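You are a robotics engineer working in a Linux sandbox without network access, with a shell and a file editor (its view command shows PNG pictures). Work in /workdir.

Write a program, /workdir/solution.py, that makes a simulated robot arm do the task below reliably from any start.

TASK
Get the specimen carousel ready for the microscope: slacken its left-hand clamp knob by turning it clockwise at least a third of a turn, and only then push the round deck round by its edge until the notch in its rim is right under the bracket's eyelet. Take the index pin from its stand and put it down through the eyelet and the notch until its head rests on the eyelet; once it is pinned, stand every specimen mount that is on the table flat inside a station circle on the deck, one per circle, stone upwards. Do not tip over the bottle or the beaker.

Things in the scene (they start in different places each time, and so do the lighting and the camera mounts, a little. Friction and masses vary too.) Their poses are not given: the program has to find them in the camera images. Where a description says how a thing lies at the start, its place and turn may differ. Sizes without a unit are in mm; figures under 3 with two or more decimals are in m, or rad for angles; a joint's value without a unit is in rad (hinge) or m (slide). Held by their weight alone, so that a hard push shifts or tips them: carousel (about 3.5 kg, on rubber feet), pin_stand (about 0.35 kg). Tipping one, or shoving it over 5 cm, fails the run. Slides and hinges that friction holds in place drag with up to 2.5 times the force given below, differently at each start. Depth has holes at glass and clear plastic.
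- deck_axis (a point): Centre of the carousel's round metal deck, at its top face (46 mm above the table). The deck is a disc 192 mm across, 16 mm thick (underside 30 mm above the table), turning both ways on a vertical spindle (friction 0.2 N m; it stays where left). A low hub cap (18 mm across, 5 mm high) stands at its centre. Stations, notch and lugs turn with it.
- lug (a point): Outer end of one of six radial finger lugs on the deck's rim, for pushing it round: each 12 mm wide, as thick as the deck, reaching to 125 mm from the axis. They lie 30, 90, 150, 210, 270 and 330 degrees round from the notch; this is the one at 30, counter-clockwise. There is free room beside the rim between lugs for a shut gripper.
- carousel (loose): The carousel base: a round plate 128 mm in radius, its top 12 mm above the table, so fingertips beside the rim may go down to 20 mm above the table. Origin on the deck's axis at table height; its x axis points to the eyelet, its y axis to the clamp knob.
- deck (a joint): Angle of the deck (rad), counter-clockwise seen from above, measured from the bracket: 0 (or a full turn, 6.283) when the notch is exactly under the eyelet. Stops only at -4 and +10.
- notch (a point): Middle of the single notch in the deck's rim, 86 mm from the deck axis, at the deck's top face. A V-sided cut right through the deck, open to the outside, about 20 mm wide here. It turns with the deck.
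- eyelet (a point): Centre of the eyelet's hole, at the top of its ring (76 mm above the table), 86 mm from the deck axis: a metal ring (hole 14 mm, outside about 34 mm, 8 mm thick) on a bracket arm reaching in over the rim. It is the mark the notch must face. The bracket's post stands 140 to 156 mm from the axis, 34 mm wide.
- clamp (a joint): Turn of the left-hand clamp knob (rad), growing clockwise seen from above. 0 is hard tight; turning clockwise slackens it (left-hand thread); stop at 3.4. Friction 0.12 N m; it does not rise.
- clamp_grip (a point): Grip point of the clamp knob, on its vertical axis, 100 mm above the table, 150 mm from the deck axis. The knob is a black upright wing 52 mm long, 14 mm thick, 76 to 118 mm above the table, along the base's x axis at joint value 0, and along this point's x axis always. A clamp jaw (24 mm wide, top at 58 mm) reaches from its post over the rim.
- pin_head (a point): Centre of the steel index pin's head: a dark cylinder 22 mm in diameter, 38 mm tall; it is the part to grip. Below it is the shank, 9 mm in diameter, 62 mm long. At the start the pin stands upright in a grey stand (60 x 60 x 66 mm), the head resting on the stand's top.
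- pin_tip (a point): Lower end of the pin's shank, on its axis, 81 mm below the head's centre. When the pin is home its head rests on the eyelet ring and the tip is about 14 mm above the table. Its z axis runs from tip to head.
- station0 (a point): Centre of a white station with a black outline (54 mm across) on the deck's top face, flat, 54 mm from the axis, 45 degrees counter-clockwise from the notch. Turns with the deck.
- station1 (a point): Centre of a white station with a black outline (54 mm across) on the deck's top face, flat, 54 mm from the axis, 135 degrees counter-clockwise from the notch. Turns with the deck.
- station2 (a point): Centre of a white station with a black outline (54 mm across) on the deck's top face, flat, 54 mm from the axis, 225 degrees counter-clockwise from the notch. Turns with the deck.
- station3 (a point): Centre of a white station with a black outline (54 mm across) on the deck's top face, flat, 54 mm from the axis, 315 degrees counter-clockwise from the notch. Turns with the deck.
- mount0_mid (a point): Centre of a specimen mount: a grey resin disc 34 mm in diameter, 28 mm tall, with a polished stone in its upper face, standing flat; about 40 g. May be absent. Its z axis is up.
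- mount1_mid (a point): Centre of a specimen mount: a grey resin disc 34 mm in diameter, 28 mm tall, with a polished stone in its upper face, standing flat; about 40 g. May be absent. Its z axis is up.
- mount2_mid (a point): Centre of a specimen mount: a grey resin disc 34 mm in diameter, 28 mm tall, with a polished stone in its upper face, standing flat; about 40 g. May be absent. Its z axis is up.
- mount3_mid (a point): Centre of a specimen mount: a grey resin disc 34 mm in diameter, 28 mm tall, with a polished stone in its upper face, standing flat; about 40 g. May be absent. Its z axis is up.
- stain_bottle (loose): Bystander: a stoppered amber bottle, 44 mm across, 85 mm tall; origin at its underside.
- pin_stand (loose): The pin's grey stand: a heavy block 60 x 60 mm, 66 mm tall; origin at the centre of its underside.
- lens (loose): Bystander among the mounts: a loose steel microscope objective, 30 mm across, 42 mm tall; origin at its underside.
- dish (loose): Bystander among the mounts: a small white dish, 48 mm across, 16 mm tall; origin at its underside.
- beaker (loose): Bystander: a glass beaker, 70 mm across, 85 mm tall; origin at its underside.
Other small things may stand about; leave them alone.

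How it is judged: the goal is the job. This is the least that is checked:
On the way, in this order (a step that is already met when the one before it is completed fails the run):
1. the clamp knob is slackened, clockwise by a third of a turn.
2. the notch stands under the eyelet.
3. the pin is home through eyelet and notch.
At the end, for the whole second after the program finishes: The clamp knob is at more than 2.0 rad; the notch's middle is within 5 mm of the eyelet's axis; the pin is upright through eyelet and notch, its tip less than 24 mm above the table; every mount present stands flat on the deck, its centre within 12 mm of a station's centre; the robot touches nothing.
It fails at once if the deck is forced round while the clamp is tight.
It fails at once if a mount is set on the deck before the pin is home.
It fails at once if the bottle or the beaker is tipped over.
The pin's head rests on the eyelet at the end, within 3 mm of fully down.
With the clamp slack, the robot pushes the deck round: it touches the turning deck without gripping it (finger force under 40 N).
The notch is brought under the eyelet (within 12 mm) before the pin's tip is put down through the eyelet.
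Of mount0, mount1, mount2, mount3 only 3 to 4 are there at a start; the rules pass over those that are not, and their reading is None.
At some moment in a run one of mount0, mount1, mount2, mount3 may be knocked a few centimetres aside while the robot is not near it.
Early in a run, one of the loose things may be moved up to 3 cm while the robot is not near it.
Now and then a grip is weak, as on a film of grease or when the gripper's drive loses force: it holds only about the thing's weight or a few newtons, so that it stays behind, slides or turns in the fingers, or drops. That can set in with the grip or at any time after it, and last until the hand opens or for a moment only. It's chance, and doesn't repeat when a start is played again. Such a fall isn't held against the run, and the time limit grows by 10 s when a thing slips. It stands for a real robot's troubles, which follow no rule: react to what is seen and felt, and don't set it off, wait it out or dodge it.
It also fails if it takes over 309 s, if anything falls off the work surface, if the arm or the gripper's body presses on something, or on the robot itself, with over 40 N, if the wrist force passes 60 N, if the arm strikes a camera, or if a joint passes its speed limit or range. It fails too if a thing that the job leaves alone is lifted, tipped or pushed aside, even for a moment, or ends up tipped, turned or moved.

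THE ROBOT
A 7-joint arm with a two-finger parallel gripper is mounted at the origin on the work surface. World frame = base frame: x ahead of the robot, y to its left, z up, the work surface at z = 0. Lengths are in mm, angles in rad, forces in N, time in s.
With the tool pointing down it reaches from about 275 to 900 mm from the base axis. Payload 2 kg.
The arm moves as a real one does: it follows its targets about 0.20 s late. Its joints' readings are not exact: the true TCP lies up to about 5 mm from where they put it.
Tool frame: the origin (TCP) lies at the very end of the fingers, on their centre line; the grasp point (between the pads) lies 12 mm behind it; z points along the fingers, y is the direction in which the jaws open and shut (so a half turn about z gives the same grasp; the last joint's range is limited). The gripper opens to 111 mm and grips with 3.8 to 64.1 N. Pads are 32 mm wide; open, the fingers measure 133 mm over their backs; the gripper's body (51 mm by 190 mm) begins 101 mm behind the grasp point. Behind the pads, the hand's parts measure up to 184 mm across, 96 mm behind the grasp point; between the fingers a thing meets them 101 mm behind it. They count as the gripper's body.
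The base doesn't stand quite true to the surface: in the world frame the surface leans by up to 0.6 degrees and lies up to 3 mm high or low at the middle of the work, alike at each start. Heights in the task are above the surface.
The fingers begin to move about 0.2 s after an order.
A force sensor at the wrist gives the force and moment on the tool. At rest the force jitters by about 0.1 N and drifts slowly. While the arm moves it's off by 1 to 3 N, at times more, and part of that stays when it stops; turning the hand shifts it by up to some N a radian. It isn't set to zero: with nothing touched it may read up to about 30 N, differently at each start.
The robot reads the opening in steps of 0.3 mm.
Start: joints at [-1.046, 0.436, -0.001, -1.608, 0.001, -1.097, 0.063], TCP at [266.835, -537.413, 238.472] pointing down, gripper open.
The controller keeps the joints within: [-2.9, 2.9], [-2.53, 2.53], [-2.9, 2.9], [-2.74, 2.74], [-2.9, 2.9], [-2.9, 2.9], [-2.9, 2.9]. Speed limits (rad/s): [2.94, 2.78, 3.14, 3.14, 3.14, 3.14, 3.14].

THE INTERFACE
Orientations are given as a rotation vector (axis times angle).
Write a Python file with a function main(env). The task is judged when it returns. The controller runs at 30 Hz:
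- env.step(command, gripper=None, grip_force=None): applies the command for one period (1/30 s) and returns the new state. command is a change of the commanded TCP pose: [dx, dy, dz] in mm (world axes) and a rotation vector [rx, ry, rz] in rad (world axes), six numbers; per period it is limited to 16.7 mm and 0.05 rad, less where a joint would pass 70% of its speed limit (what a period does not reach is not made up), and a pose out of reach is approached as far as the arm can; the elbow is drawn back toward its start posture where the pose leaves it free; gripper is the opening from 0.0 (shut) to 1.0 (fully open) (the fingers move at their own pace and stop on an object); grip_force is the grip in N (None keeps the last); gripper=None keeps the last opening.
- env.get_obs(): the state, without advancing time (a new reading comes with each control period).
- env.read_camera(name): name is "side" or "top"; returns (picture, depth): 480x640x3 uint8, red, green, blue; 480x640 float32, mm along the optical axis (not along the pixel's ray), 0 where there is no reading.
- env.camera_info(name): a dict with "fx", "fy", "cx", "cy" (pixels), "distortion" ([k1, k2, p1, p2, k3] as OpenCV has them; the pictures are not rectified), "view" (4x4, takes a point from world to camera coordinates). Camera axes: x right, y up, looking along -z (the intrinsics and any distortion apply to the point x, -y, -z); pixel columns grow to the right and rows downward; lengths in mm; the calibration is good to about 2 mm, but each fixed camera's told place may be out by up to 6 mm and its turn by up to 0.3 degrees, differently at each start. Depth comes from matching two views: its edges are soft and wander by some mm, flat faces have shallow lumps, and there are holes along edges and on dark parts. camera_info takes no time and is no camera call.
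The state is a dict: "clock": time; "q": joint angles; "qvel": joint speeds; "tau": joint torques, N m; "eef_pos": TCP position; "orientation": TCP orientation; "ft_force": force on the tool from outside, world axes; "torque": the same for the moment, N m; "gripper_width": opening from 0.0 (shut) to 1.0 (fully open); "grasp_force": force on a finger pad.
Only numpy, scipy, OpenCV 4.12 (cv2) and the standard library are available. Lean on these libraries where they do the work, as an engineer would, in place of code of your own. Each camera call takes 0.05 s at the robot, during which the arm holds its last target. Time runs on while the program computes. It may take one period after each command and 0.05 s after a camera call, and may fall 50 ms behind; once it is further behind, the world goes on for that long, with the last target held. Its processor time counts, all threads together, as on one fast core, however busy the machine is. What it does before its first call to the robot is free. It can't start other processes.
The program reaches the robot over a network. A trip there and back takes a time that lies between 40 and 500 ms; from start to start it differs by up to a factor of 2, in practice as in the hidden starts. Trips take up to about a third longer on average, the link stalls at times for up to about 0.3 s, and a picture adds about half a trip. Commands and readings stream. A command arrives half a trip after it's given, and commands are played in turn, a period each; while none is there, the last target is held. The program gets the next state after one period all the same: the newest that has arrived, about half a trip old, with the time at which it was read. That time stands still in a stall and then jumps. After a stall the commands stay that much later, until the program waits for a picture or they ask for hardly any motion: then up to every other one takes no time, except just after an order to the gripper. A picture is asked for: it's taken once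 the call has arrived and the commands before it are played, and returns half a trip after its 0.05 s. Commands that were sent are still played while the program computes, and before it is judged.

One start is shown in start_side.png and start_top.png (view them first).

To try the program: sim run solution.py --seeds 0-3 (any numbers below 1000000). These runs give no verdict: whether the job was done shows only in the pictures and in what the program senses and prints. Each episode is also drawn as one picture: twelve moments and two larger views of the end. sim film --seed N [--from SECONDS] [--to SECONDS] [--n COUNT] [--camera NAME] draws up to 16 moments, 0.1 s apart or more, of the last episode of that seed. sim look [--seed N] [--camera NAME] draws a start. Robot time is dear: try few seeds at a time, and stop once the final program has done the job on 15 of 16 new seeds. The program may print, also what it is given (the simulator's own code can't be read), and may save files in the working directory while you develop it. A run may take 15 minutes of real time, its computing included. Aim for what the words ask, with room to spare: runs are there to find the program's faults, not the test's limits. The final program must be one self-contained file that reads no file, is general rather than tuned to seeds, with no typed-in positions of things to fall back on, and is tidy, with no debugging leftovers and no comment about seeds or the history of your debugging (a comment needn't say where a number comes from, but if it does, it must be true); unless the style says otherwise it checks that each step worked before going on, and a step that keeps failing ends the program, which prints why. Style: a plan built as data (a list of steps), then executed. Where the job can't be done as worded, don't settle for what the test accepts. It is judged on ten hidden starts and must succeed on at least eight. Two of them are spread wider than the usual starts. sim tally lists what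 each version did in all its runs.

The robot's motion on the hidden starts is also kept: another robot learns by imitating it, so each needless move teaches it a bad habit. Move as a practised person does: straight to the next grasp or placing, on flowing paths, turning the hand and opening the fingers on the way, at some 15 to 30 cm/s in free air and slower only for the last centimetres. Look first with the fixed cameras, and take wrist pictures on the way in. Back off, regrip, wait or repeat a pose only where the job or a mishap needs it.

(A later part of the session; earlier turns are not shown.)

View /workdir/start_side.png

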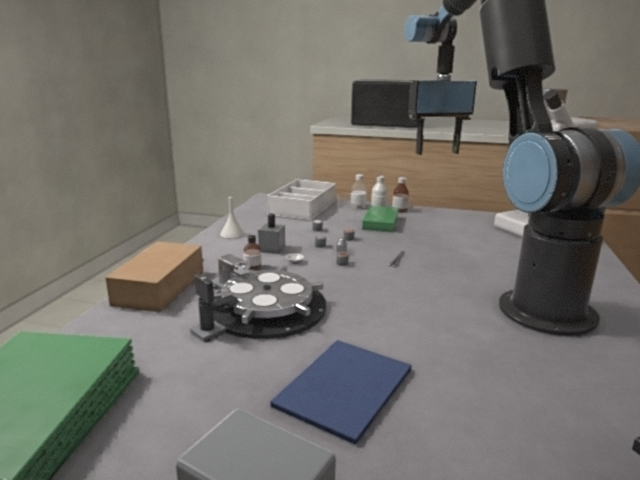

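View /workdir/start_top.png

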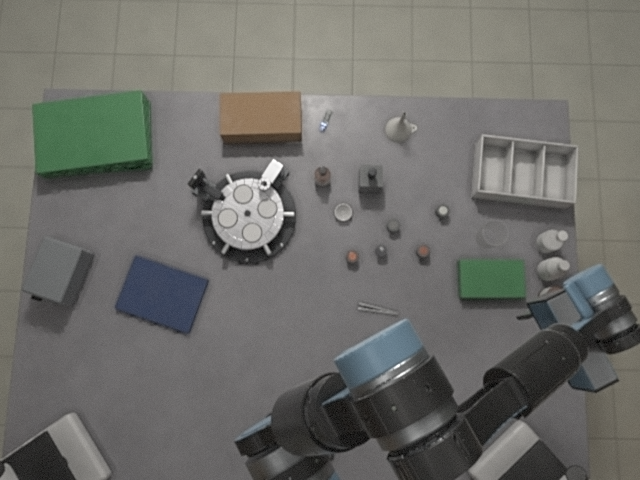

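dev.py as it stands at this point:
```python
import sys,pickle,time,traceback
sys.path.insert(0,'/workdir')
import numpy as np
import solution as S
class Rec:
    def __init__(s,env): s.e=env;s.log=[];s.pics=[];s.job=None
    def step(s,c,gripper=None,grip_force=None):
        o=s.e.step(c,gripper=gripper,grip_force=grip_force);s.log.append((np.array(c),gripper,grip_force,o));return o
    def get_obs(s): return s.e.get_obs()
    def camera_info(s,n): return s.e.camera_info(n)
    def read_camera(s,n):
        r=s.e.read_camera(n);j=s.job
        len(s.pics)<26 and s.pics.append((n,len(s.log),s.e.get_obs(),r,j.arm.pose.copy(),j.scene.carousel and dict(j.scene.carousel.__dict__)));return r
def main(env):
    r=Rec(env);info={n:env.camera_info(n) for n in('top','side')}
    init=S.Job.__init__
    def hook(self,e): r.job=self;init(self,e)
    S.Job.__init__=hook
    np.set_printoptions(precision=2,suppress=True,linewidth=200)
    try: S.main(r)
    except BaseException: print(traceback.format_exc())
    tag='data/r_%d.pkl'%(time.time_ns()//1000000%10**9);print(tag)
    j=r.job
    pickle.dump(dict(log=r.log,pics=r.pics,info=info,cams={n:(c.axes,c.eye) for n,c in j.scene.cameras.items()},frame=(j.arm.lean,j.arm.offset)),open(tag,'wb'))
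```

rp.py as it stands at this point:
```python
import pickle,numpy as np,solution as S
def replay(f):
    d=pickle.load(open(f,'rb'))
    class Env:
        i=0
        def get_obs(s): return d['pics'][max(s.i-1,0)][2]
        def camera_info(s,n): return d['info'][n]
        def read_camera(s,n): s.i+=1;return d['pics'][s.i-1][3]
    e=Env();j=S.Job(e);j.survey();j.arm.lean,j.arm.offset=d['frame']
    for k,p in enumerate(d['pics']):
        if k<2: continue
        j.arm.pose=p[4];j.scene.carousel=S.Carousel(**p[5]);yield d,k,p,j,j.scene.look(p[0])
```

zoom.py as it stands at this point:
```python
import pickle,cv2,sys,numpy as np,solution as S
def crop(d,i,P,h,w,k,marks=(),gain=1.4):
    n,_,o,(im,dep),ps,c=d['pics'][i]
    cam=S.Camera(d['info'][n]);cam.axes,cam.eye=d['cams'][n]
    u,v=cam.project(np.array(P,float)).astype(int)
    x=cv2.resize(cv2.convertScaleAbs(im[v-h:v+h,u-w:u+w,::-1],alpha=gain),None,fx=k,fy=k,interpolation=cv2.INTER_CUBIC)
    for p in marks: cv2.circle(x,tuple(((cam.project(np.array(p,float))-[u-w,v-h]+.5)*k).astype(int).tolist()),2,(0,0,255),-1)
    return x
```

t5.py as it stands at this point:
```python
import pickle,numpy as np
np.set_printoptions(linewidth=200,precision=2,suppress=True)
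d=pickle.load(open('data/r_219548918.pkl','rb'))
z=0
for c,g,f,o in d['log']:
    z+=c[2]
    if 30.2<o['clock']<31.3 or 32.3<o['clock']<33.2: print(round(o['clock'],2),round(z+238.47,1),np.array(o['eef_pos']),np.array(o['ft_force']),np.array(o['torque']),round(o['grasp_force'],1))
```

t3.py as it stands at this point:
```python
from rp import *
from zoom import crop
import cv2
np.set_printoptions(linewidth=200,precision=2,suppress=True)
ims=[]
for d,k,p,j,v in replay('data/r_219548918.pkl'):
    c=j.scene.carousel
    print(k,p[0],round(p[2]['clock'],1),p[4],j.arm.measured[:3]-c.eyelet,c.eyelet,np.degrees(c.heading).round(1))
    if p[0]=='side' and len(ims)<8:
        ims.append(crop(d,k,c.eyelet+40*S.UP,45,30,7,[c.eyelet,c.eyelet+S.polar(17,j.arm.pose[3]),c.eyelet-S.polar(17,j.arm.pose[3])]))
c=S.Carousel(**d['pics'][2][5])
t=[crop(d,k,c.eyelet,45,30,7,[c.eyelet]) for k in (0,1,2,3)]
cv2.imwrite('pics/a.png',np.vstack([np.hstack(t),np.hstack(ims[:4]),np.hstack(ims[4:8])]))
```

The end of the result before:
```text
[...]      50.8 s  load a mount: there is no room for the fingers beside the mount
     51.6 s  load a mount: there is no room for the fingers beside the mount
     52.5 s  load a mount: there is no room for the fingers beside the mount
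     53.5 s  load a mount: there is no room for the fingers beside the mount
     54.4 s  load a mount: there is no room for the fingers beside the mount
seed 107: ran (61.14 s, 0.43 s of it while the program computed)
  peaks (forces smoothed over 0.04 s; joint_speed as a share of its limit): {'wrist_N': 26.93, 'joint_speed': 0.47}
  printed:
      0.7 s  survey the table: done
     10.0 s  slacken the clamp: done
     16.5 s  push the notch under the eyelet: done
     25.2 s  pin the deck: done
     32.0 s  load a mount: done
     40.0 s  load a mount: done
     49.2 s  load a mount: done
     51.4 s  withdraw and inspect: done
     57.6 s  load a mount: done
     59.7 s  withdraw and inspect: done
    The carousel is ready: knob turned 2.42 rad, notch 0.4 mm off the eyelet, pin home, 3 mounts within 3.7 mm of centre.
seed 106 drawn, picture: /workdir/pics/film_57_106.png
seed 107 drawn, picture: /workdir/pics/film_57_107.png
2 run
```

```bash
cd /workdir && sim film --seed 106 --from 44 --to 57 --n 12 --camera top; (sim run dev.py --seeds 102 > o1.txt & sim run dev.py --seeds 103 > o2.txt & wait); cat o1.txt o2.txt
```

View /workdir/pics/film_57_106.png

```text
picture: /workdir/pics/part_6_106.png
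seed 102: ran (2.78 s, 0.17 s of it while the program computed)
  peaks (forces smoothed over 0.04 s; joint_speed as a share of its limit): {'wrist_N': 0.02, 'joint_speed': 0.0}
  printed:
      0.4 s  survey the table: the two cameras do not agree on the carousel
      0.9 s  survey the table: the two cameras do not agree on the carousel
      1.4 s  survey the table: the two cameras do not agree on the carousel
    Stopped: could not survey the table: the two cameras do not agree on the carousel.
    data/r_220442869.pkl
1 run
seed 103: ran (47.28 s, 0.19 s of it while the program computed)
  peaks (forces smoothed over 0.04 s; joint_speed as a share of its limit): {'wrist_N': 12.99, 'joint_speed': 0.5}
  printed:
      0.5 s  survey the table: done
      9.0 s  slacken the clamp: done
     13.8 s  push the notch under the eyelet: done
     45.8 s  pin the deck: the pin finds no way through the eyelet
    Stopped: could not pin the deck: the pin finds no way through the eyelet.
    data/r_220518438.pkl
seed 103 drawn, picture: /workdir/pics/film_58_103.png
1 run
```

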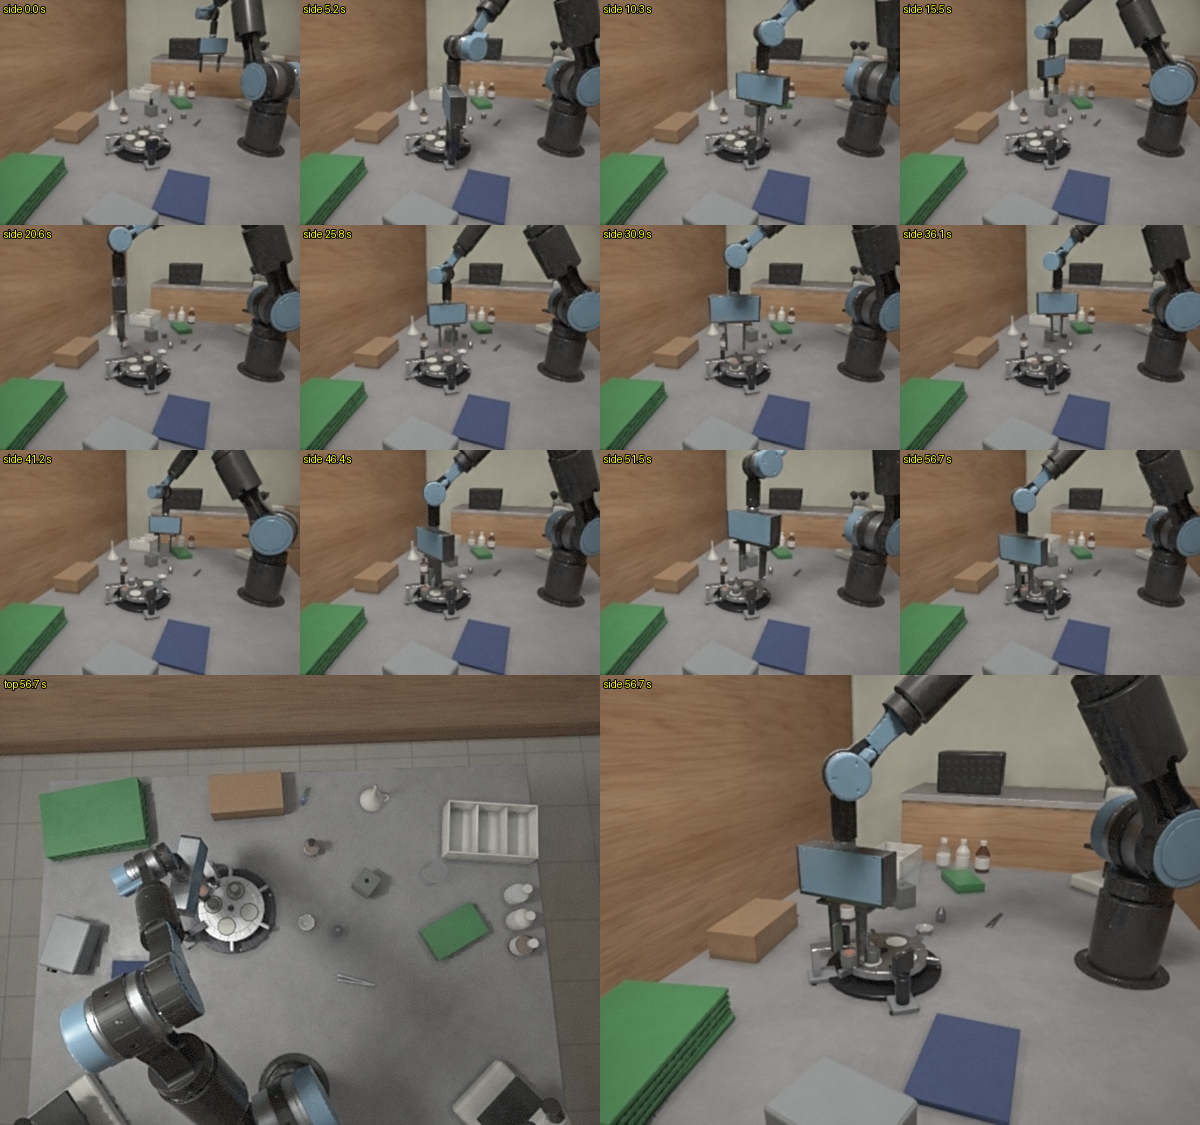

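View /workdir/pics/part_6_106.png

```bash
cd /workdir && cat > t3.py <<'E'
from rp import *
from zoom import crop
import cv2,sys,pickle
import sol_dbg
np.set_printoptions(linewidth=200,precision=2,suppress=True)
ims=[]
for d,k,p,j,v in replay(sys.argv[1]):
    c=j.scene.carousel
    print(k,p[0],round(p[2]['clock'],1),p[4],j.arm.measured[:3]-c.eyelet,c.eyelet,np.degrees(c.heading).round(1))
    if p[0]=='side' and len(ims)<4 and p[4][2]>150:
        sol_dbg.fingertip_error(v,j.arm.measured,22);sol_dbg.sight_held_pin(v,j.arm.measured)
        ims.append(crop(d,k,c.eyelet+40*S.UP,45,30,7,[c.eyelet,c.eyelet+S.polar(17,j.arm.pose[3]),c.eyelet-S.polar(17,j.arm.pose[3])]))
c=S.Carousel(**d['pics'][2][5])
t=[crop(d,k,c.eyelet,45,30,7,[c.eyelet]) for k in (0,1,2,4)]
cv2.imwrite('pics/a.png',np.vstack([np.hstack(t),np.hstack(ims[:4])]))
print(d['frame'][1])
E
python t3.py data/r_220518438.pkl; python - <<'E'
import pickle,cv2,numpy as np
d=pickle.load(open('/workdir/data/r_220442869.pkl','rb'))
cv2.imwrite('/workdir/pics/b.png',cv2.resize(np.hstack([p[3][0][...,::-1] for p in d['pics'][:2]]),None,fx=1.5,fy=1.5))
E
```

View /workdir/pics/a.png

View /workdir/pics/b.png

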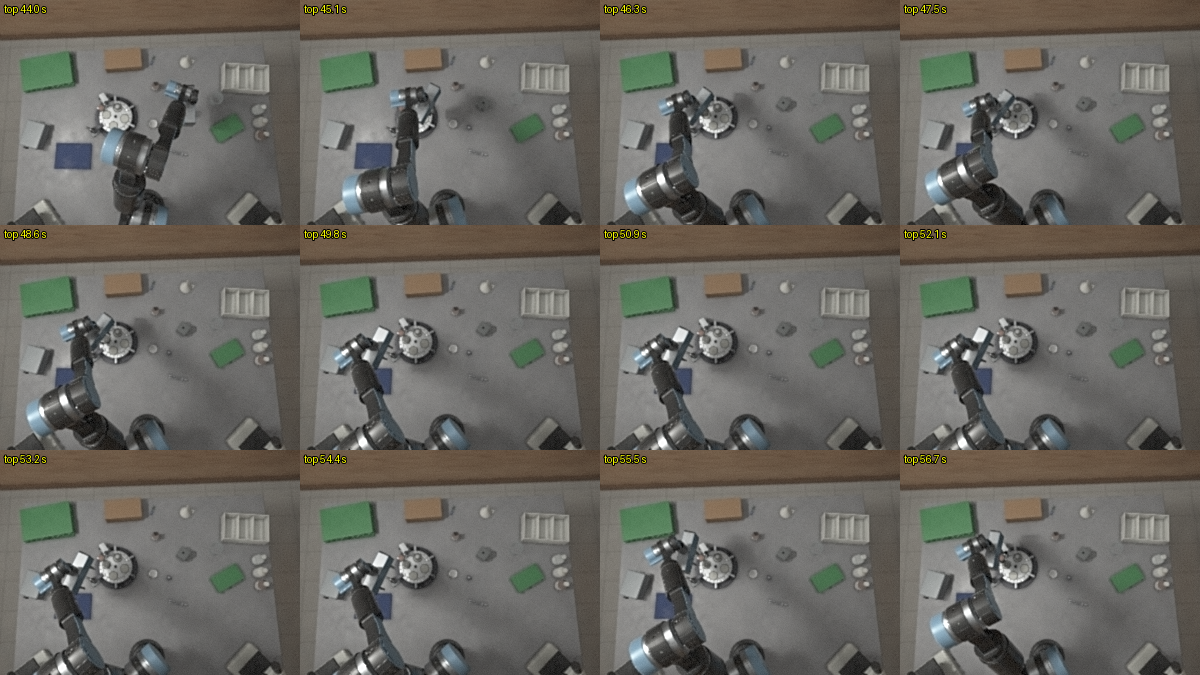

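```text
2 top 4.7 [377.77 314.75  90.     0.69   0.  ] [-172.42   46.16   15.67] [545.88 274.34  76.  ] 46.7
3 top 8.9 [378.15 312.76  90.    -1.76   0.  ] [-171.64   44.85   10.67] [545.8  274.39  76.  ] 46.7
4 top 13.5 [550.94 119.44  31.     0.81   0.  ] [   8.65 -158.43  -48.05] [542.05 277.68  76.  ] 46.2
5 side 13.8 [550.94 119.44  31.     0.81   0.  ] [   8.82 -158.22  -48.07] [542.05 277.68  76.  ] 46.2
6 side 20.1 [542.05 277.68 182.     0.37   0.  ] [ -0.17  -0.23 102.82] [542.05 277.68  76.  ] 46.2
  finger 0.3 half 14.6 higher 1.3 q 0.92 1.00
  head u -2.2 z -19.3 score 0.58 False
  head tilt 3.5 shift 2.0 tip 5.8
7 side 22.0 [544.1  278.47 171.29   0.37   0.  ] [ 1.98  0.73 95.81] [542.05 277.68  76.  ] 46.2
  finger 0.5 half 14.5 higher 0.6 q 0.75 1.00
  head u -1.7 z -19.4 score 0.73 True
  head tilt 5.5 shift 1.0 tip 6.9
8 side 24.5 [543.59 280.74 171.22   0.37   0.1 ] [ 1.38  3.01 95.51] [542.05 277.68  76.  ] 46.2
  finger 3.6 half 15.1 higher -3.1 q 0.62 0.88
  head u -2.0 z -17.5 score 0.62 True
  head tilt -16.0 shift 0.5 tip -16.6
9 side 26.2 [538.89 276.47 175.27   0.37  -0.18] [ -3.17  -0.94 100.12] [542.05 277.68  76.  ] 46.2
  finger -3.3 half 16.4 higher 3.7 q 0.46 0.50
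  head u 0.0 z -18.5 score 0.63 True
  head tilt 15.0 shift 2.0 tip 18.0
10 side 28.9 [545.55 276.56 170.43   0.37   0.08] [ 3.3  -1.14 94.63] [542.05 277.68  76.  ] 46.2
11 side 30.3 [541.84 277.6  177.85   0.37  -0.15] [ -0.62   0.09 103.14] [542.05 277.68  76.  ] 46.2
12 side 33.0 [542.75 283.3  171.36   0.37   0.05] [ 0.55  5.6  95.67] [542.05 277.68  76.  ] 46.2
13 side 35.2 [548.1  274.65 168.53   0.37   0.15] [ 5.91 -3.2  92.75] [542.05 277.68  76.  ] 46.2
14 side 37.3 [547.2  280.73 170.01   0.37   0.15] [ 5.04  2.96 94.29] [542.05 277.68  76.  ] 46.2
15 side 38.9 [541.51 277.47 176.73   0.37  -0.11] [ -0.73   0.19 101.89] [542.05 277.68  76.  ] 46.2
16 side 41.6 [541.17 278.42 169.46   0.37   0.03] [-1.03  0.69 93.75] [542.05 277.68  76.  ] 46.2
17 side 43.8 [548.7  278.1  169.43   0.37  -0.05] [ 6.67  0.15 93.92] [542.05 277.68  76.  ] 46.2
[  2.75 -10.    10.27]
```

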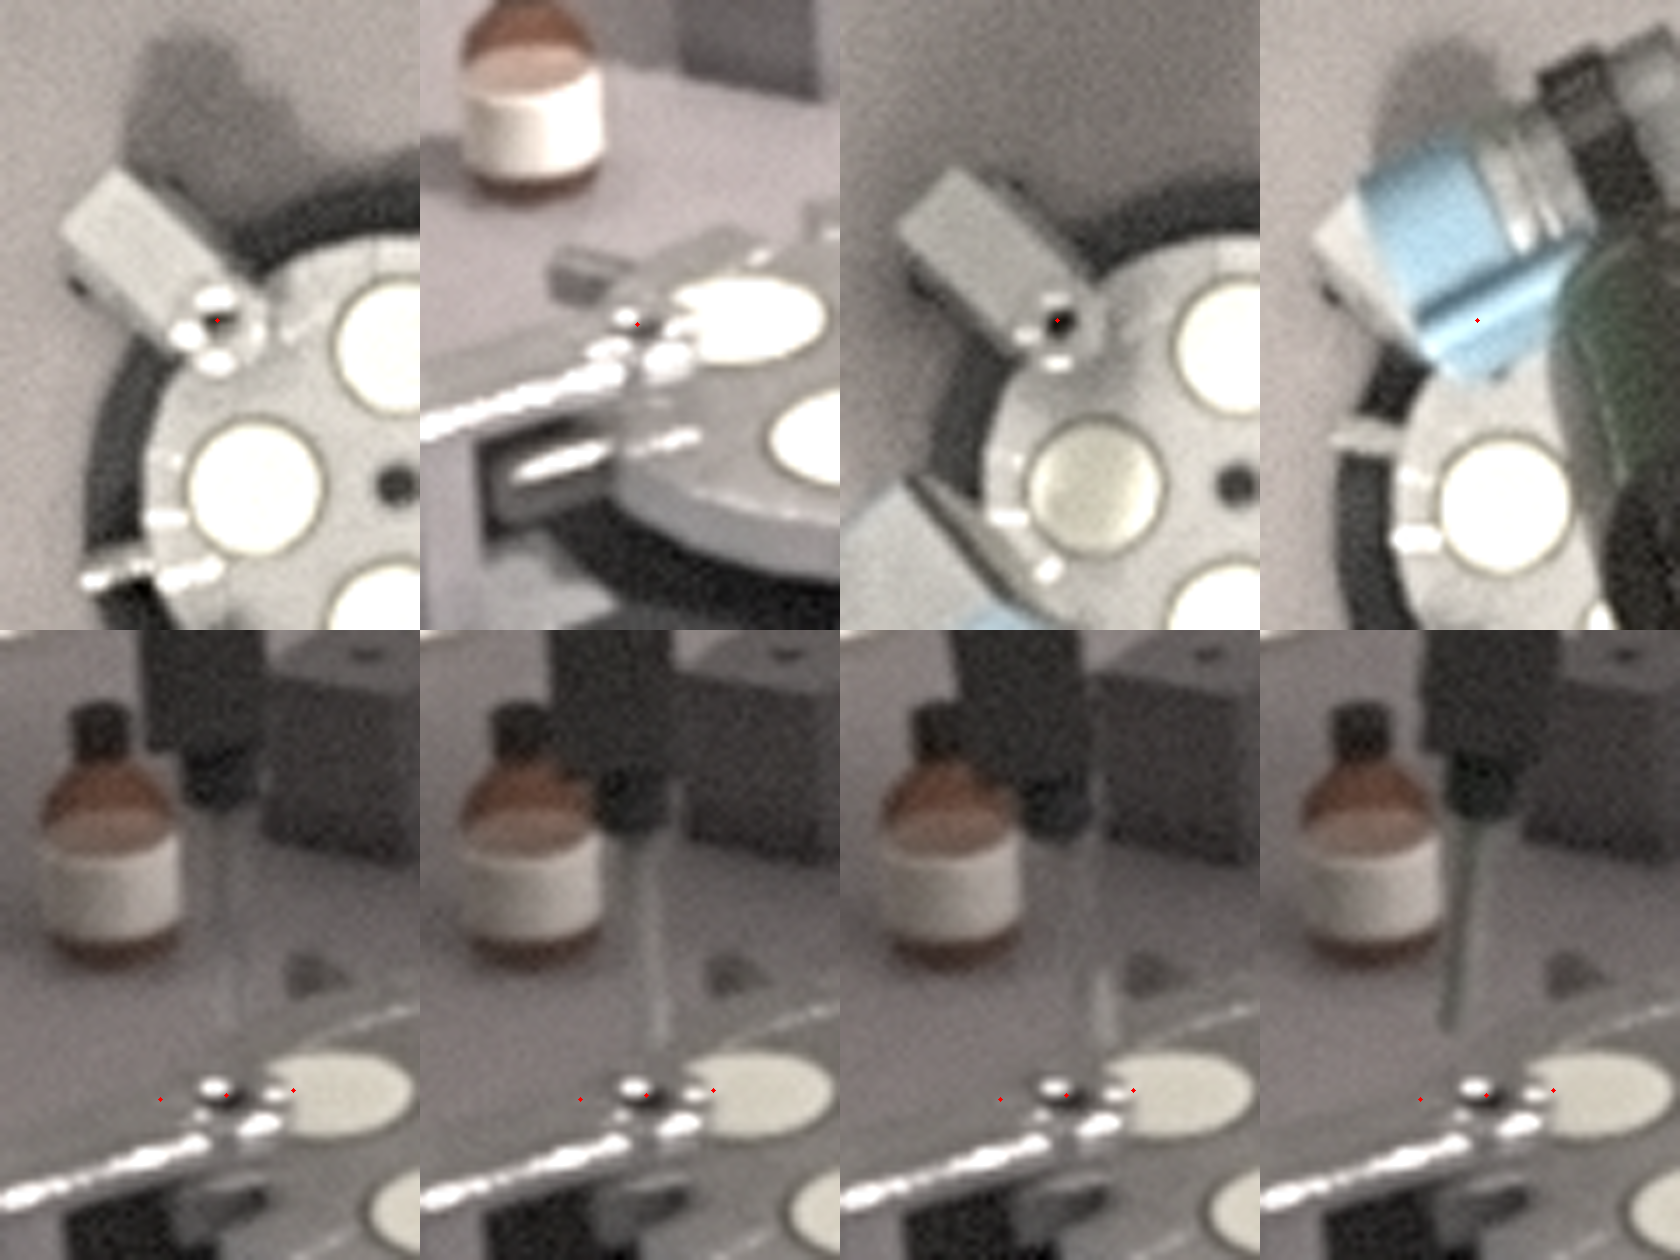

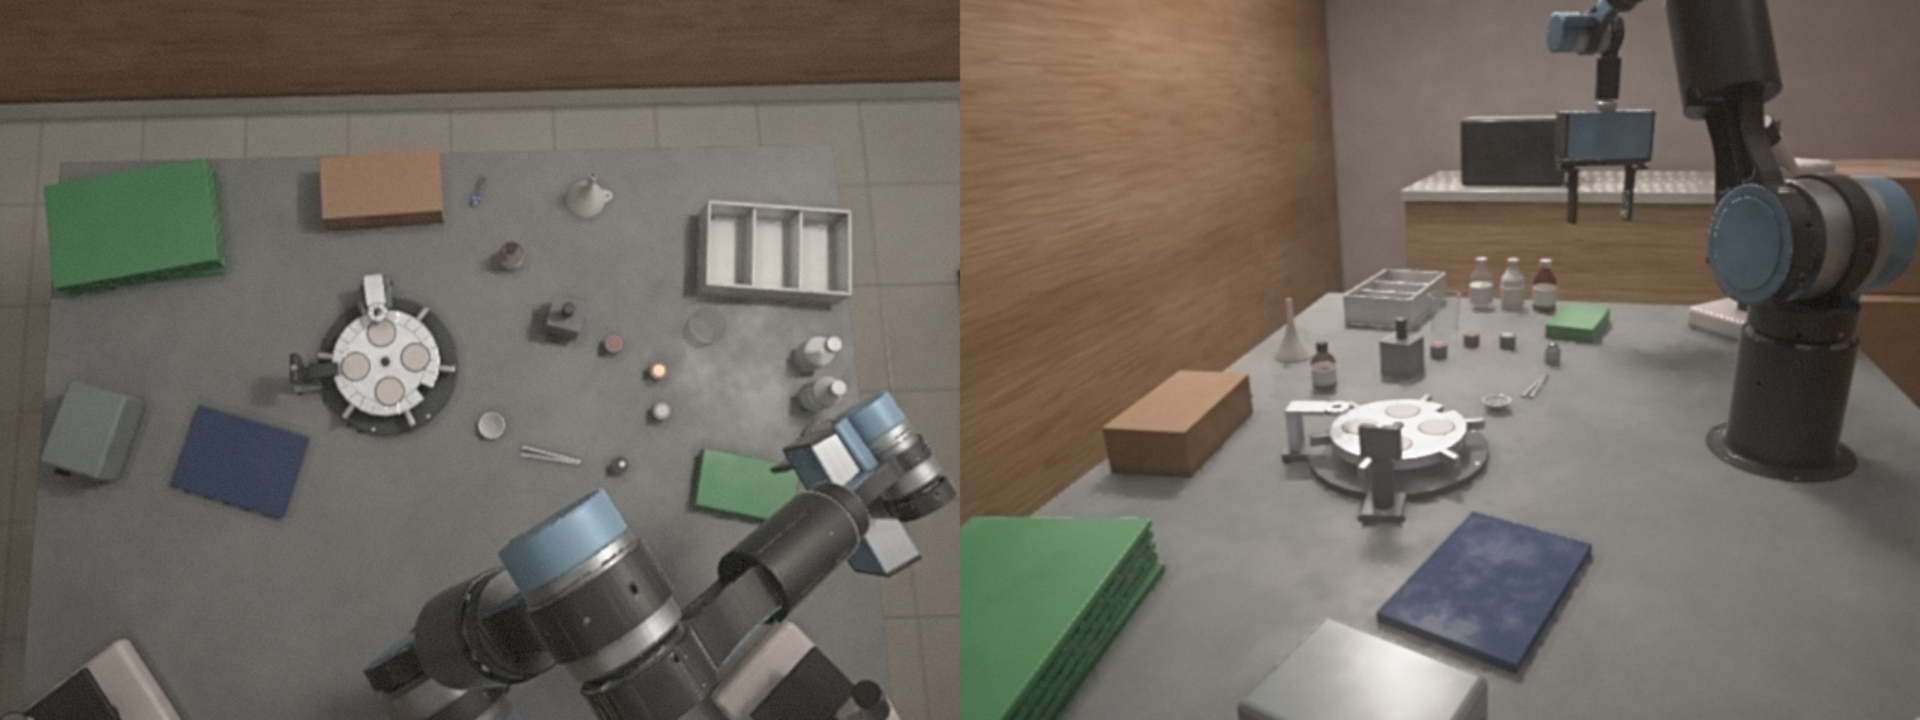

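```bash
cd /workdir && sim tally | tail -12; cat > t5.py <<'E'
import pickle,numpy as np,glob,solution as S
from scipy.spatial.transform import Rotation as R
np.set_printoptions(linewidth=200,precision=1,suppress=True)
d=pickle.load(open('data/r_220518438.pkl','rb'))
P=np.array(d['log'][0][3]['eef_pos'],float)
for i,(c,g,f,o) in enumerate(d['log']):
    P=P+c[:3]
    if 4.2<o['clock']<9.3 and i%3==0: print(round(o['clock'],2),P,np.array(o['eef_pos']),round(o['q'][0]-o['q'][6],2),np.array(o['ft_force']),np.array(o['torque']).round(2)*10,round(o['gripper_width']*111,1),round(o['grasp_force'],1))
for f in sorted(glob.glob('data/r_*.pkl')):
    d=pickle.load(open(f,'rb'))
    if len(d['pics'])>5 and d['pics'][2][5] and d['pics'][2][2]['clock']<7:
        cs=[S.Carousel(**d['pics'][k][5]) for k in (2,3,4)]
        print(f,(cs[1].knob-cs[0].knob)[:2],(cs[2].knob-cs[1].knob)[:2],(cs[2].centre-cs[1].centre)[:2],round(np.degrees(cs[2].heading-cs[1].heading),2))
E
python t5.py
```

```text
version 10, drop1.py: 1 runs, on seeds 6; peak wrist force 18 N, highest fall 15 mm, largest shift of a thing to be left alone 1 mm
version 11, drop1.py: 2 runs, on seeds 6-7; peak wrist force 30 N, highest fall 50 mm, largest shift of a thing to be left alone 4 mm
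version 12, drop1.py: 1 runs, on seeds 6; peak wrist force 25 N, highest fall 9 mm, largest shift of a thing to be left alone 1 mm
version 13, dev.py: 11 runs, on seeds 10-17; peak wrist force 30 N, highest fall 0 mm, largest shift of a thing to be left alone 3 mm
version 14, drop1.py: 2 runs, on seeds 19-20; peak wrist force 27 N, highest fall 49 mm, largest shift of a thing to be left alone 2 mm
version 15, exp3.py: 1 runs, on seeds 18; peak wrist force 22 N, highest fall 113 mm, largest shift of a thing to be left alone 0 mm
version 16, dev.py: 3 runs, on seeds 20,102-103; peak wrist force 27 N, highest fall 2 mm, largest shift of a thing to be left alone 5 mm
version 17, exp4.py: 1 runs, on seeds 20; peak wrist force 16 N, highest fall 0 mm, largest shift of a thing to be left alone 1 mm
version 18, exp3.py: 2 runs, on seeds 18-19; peak wrist force 21 N, highest fall 0 mm, largest shift of a thing to be left alone 0 mm
version 19, drop1.py: 2 runs, on seeds 6-7; peak wrist force 30 N, highest fall 24 mm, largest shift of a thing to be left alone 1 mm
version 20, exp5.py: 2 runs, on seeds 21-22; peak wrist force 30 N, highest fall 1 mm, largest shift of a thing to be left alone 2 mm
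version 21, solution.py as it stands: 8 runs, on seeds 100-107; peak wrist force 69 N, highest fall 0 mm, largest shift of a thing to be left alone 3 mm
4.21 [377.3 311.1 104.7] [375.3 295.4 154.9] 0.2 [ 3.3  1.5 19. ] [-1.1 -6.5  0.5] 92.0 0.0
4.3 [377.2 311.1  96.1] [375.7 305.8 141.7] 0.21 [ 3.   1.2 18. ] [-1.3 -6.5  0.6] 92.0 0.0
4.76 [377.2 311.1  94.3] [377.  310.6  96.8] 0.27 [ 3.   0.7 17.9] [-2.4 -6.3  0.5] 92.0 0.0
4.87 [377.2 311.1  94.3] [377.4 311.1  96. ] 0.27 [ 3.   0.3 18.1] [-2.3 -6.5  0.6] 92.0 0.0
4.95 [377.2 311.1  94.3] [377.8 311.1  96. ] 0.27 [ 2.9  0.4 18. ] [-2.3 -6.4  0.5] 92.0 0.0
5.06 [377.2 311.1  94.3] [377.7 310.4  95.6] 0.28 [ 3.1  0.2 18.1] [-2.4 -6.5  0.5] 92.0 0.0
5.16 [377.2 311.1  94.3] [377.2 309.9  95. ] 0.29 [ 3.1  0.1 17.9] [-2.4 -6.4  0.5] 87.2 0.0
5.26 [377.2 311.1  94.3] [377.2 310.3  94.8] 0.31 [ 3.3  0.3 17.9] [-2.3 -6.5  0.6] 62.8 0.0
5.36 [377.2 311.1  94.3] [377.1 310.8  94.7] 0.32 [ 3.1  0.4 18. ] [-2.3 -6.5  0.5] 34.6 0.0
5.45 [377.2 311.1  94.3] [378.2 309.5  94.7] 0.34 [ 3.5  0.5 21.1] [ -8.  -10.4   2.9] 13.9 22.0
5.56 [377.4 310.8  94.3] [378.1 309.6  94.7] 0.36 [ 8.  -4.7 16.6] [-13.6 -18.3   1.3] 13.9 22.0
5.61 [377.7 310.2  94.3] [378.1 309.6  94.8] 0.36 [ 7.8 -4.2 16.3] [-13.4 -18.    1.5] 13.9 22.0
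5.61 [377.9 309.9  94.3] [378.1 309.6  94.8] 0.36 [ 7.8 -4.2 16.3] [-13.4 -18.    1.5] 13.9 22.0
5.87 [378.  309.8  94.3] [378.1 309.5  94.7] 0.4 [ 7.3 -3.5 16.9] [-11.9 -16.3   2.8] 13.9 22.0
5.95 [378.1 309.7  94.3] [378.1 309.6  94.7] 0.41 [ 7.4 -4.1 17.3] [-12.7 -16.7   2.9] 13.9 22.0
6.05 [378.1 309.6  94.3] [378.1 309.6  94.8] 0.41 [ 7.2 -3.3 16. ] [-10.9 -16.6   2.9] 13.9 22.0
6.15 [378.1 309.6  94.3] [378.1 309.5  94.7] 0.4 [ 5.8 -1.5 15.7] [ -7.7 -13.4   2.9] 13.9 22.0
6.26 [378.1 309.6  94.3] [378.2 309.5  94.8] 0.38 [ 4.8 -0.7 16.5] [ -6.6 -10.3   3. ] 13.9 22.0
6.35 [378.2 309.5  94.3] [378.2 309.5  94.8] 0.34 [ 4. -1. 18.] [-8.  -7.6  3.1] 13.9 22.0
6.46 [378.2 309.5  94.3] [378.2 309.5  94.7] 0.28 [ 4.3 -1.2 18.5] [-8.5 -7.8  3.2] 13.9 22.0
6.54 [378.2 309.5  94.3] [378.2 309.5  94.7] 0.22 [ 4.4 -1.6 18.7] [-9.5 -7.7  3.3] 13.9 22.0
6.66 [378.2 309.5  94.3] [378.2 309.4  94.7] 0.14 [ 4.4 -2.4 18.8] [-10.1  -7.1   3.3] 13.9 22.0
6.74 [378.2 309.5  94.3] [378.2 309.4  94.7] 0.08 [ 4.2 -2.7 19.6] [-10.2  -6.5   3.4] 13.9 22.0
6.86 [378.2 309.4  94.3] [378.1 309.4  94.7] -0.0 [ 3.9 -2.6 19.1] [-10.4  -5.5   3.5] 13.9 22.0
6.96 [378.1 309.4  94.3] [378.1 309.3  94.6] -0.08 [ 4.5 -1.9 18.4] [-10.5  -4.6   3.5] 13.9 22.0
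7.05 [378.1 309.4  94.3] [378.1 309.3  94.6] -0.14 [ 4.1 -1.9 18.8] [-10.5  -3.8   3.6] 13.9 22.0
7.15 [378.1 309.3  94.3] [378.1 309.3  94.6] -0.22 [ 3.8 -2.4 19.3] [-10.5  -3.    3.6] 13.9 22.0
7.26 [378.1 309.3  94.3] [378.1 309.2  94.6] -0.31 [ 4.1 -2.7 18.6] [-10.4  -2.    3.5] 13.9 22.0
7.36 [378.  309.3  94.3] [378.1 309.2  94.6] -0.39 [ 4.7 -2.7 18.7] [-10.1  -1.2   3.6] 13.9 22.0
7.47 [378.  309.2  94.3] [378.  309.2  94.6] -0.48 [ 3.6 -2.  18.3] [-9.8 -0.2  3.5] 13.9 22.0
7.54 [378.  309.2  94.3] [378.  309.2  94.6] -0.54 [ 3.3 -2.6 18.9] [-9.4  0.4  3.4] 13.9 22.0
7.66 [377.9 309.2  94.3] [377.9 309.1  94.6] -0.64 [ 3.6 -2.9 18.7] [-8.7  1.3  3.4] 13.9 22.0
7.76 [377.9 309.2  94.3] [377.8 309.1  94.5] -0.72 [ 4.1 -2.8 18.4] [-8.1  1.9  3.3] 13.9 22.0
7.86 [377.8 309.1  94.3] [377.8 309.1  94.6] -0.81 [ 3.3 -2.4 18.5] [-7.4  2.6  3.2] 13.9 22.0
7.96 [377.8 309.1  94.3] [377.7 309.1  94.5] -0.89 [ 3.6 -2.6 18.1] [-6.7  3.1  3.2] 13.9 22.0
8.06 [377.7 309.1  94.3] [377.7 309.   94.5] -0.98 [ 2.8 -2.6 18.4] [-5.4  4.1  3.1] 13.9 22.0
8.16 [377.7 309.1  94.3] [377.7 309.1  94.5] -1.05 [ 2.7 -2.6 19.9] [-4.8  4.7  2.8] 13.9 22.0
8.26 [377.7 309.1  94.3] [377.6 309.   94.5] -1.11 [ 2.4 -2.9 20.5] [-4.7  4.9  2.7] 13.9 22.0
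8.36 [377.6 309.1  94.3] [377.6 309.1  94.4] -1.15 [ 2.2 -3.1 22.3] [-4.6  5.8  2.6] 13.9 22.0
9.02 [377.6 309.1  94.9] [377.7 309.5  94.8] -1.25 [ 3.3 -0.5 18.1] [-1.5  4.4  0.4] 31.9 0.0
9.11 [377.7 309.1 101.2] [377.8 309.5  94.9] -1.25 [ 3.4 -0.3 18.2] [-1.5  4.4  0.4] 45.5 0.0
9.22 [377.8 309.1 115.5] [377.7 309.4  94.8] -1.25 [ 3.5 -0.2 17.9] [-1.4  4.4  0.4] 47.9 0.0
data/r_216364680.pkl [ 0.5 -0.1] [-0.3 -0.2] [ 0.  -0.2] 0.13
data/r_216369253.pkl [-8.6 15.8] [-0.4 -0.4] [-0.4 -0.4] -0.01
data/r_216371465.pkl [-0.3  0. ] [ 0.1 -0.8] [ 0.1 -0.8] -0.01
data/r_216596100.pkl [-0.2  0.1] [ 0.3 -0. ] [0.2 0. ] -0.03
data/r_216936705.pkl [-0. -0.] [-0.2  0.4] [-0.2  0.4] 0.02
data/r_216978740.pkl [-0.1  0.1] [ 0.3 -0.2] [ 0.  -0.2] -0.1
data/r_217012486.pkl [-0.1 -0.1] [ 0.4 -0.8] [ 0.5 -0.7] 0.02
data/r_217650214.pkl [-0.1  0. ] [ 0.4 -0.9] [ 0.5 -0.8] 0.08
data/r_217729378.pkl [-0. -0.] [-0.3  0.4] [-0.2  0.5] 0.04
data/r_218288431.pkl [-0. -0.] [-0.2  0.4] [-0.2  0.4] 0.01
data/r_218594583.pkl [-0.  0.] [-0.1  0.1] [-0.   0.1] 0.02
data/r_218618961.pkl [ 0.1 -0.1] [-0.7 -0.4] [-0.7 -0.4] 0.0
data/r_218636035.pkl [-0.  0.] [-0.2 -0.1] [-0.1  0. ] 0.06
data/r_218645192.pkl [-0.1  0.1] [-0.   0.1] [ 0.1 -0. ] 0.04
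data/r_218730179.pkl [-0.1  0.1] [-0.6 -0.9] [-0.2 -0.9] 0.16
data/r_218750153.pkl [-0.  -0.1] [0.  0.2] [0.1 0.2] 0.02
data/r_219167740.pkl [ 0. -0.] [0.4 0.2] [0.2 0.3] -0.06
data/r_219170978.pkl [-0. -0.] [-0.   0.2] [0.1 0.2] 0.03
data/r_219194194.pkl [ 0.4 -0.1] [-0.1  0.1] [0.  0.1] 0.05
data/r_219324095.pkl [0.2 0.1] [-0.2  1.1] [-0.1  1.1] 0.03
data/r_219548918.pkl [-0.2  0. ] [ 0.1 -2.2] [-0.  -2.2] -0.07
data/r_219803564.pkl [-0.2  0. ] [ 0.1 -2.2] [-0.  -2.2] -0.05
data/r_219807362.pkl [-0.  0.] [0.  1.1] [-0.   1.2] -0.03
data/r_219809496.pkl [-0.1  0.1] [0.3 0.1] [0.1 0.1] -0.07
data/r_219894614.pkl [0.2 0. ] [-0.1 -0.2] [-0.  -0.2] 0.03
data/r_219895627.pkl [-0. -0.] [-0.3  0.4] [-0.2  0.5] 0.04
data/r_220518438.pkl [-0.1  0. ] [-3.4  4.8] [-4.3  3.8] -0.51
```

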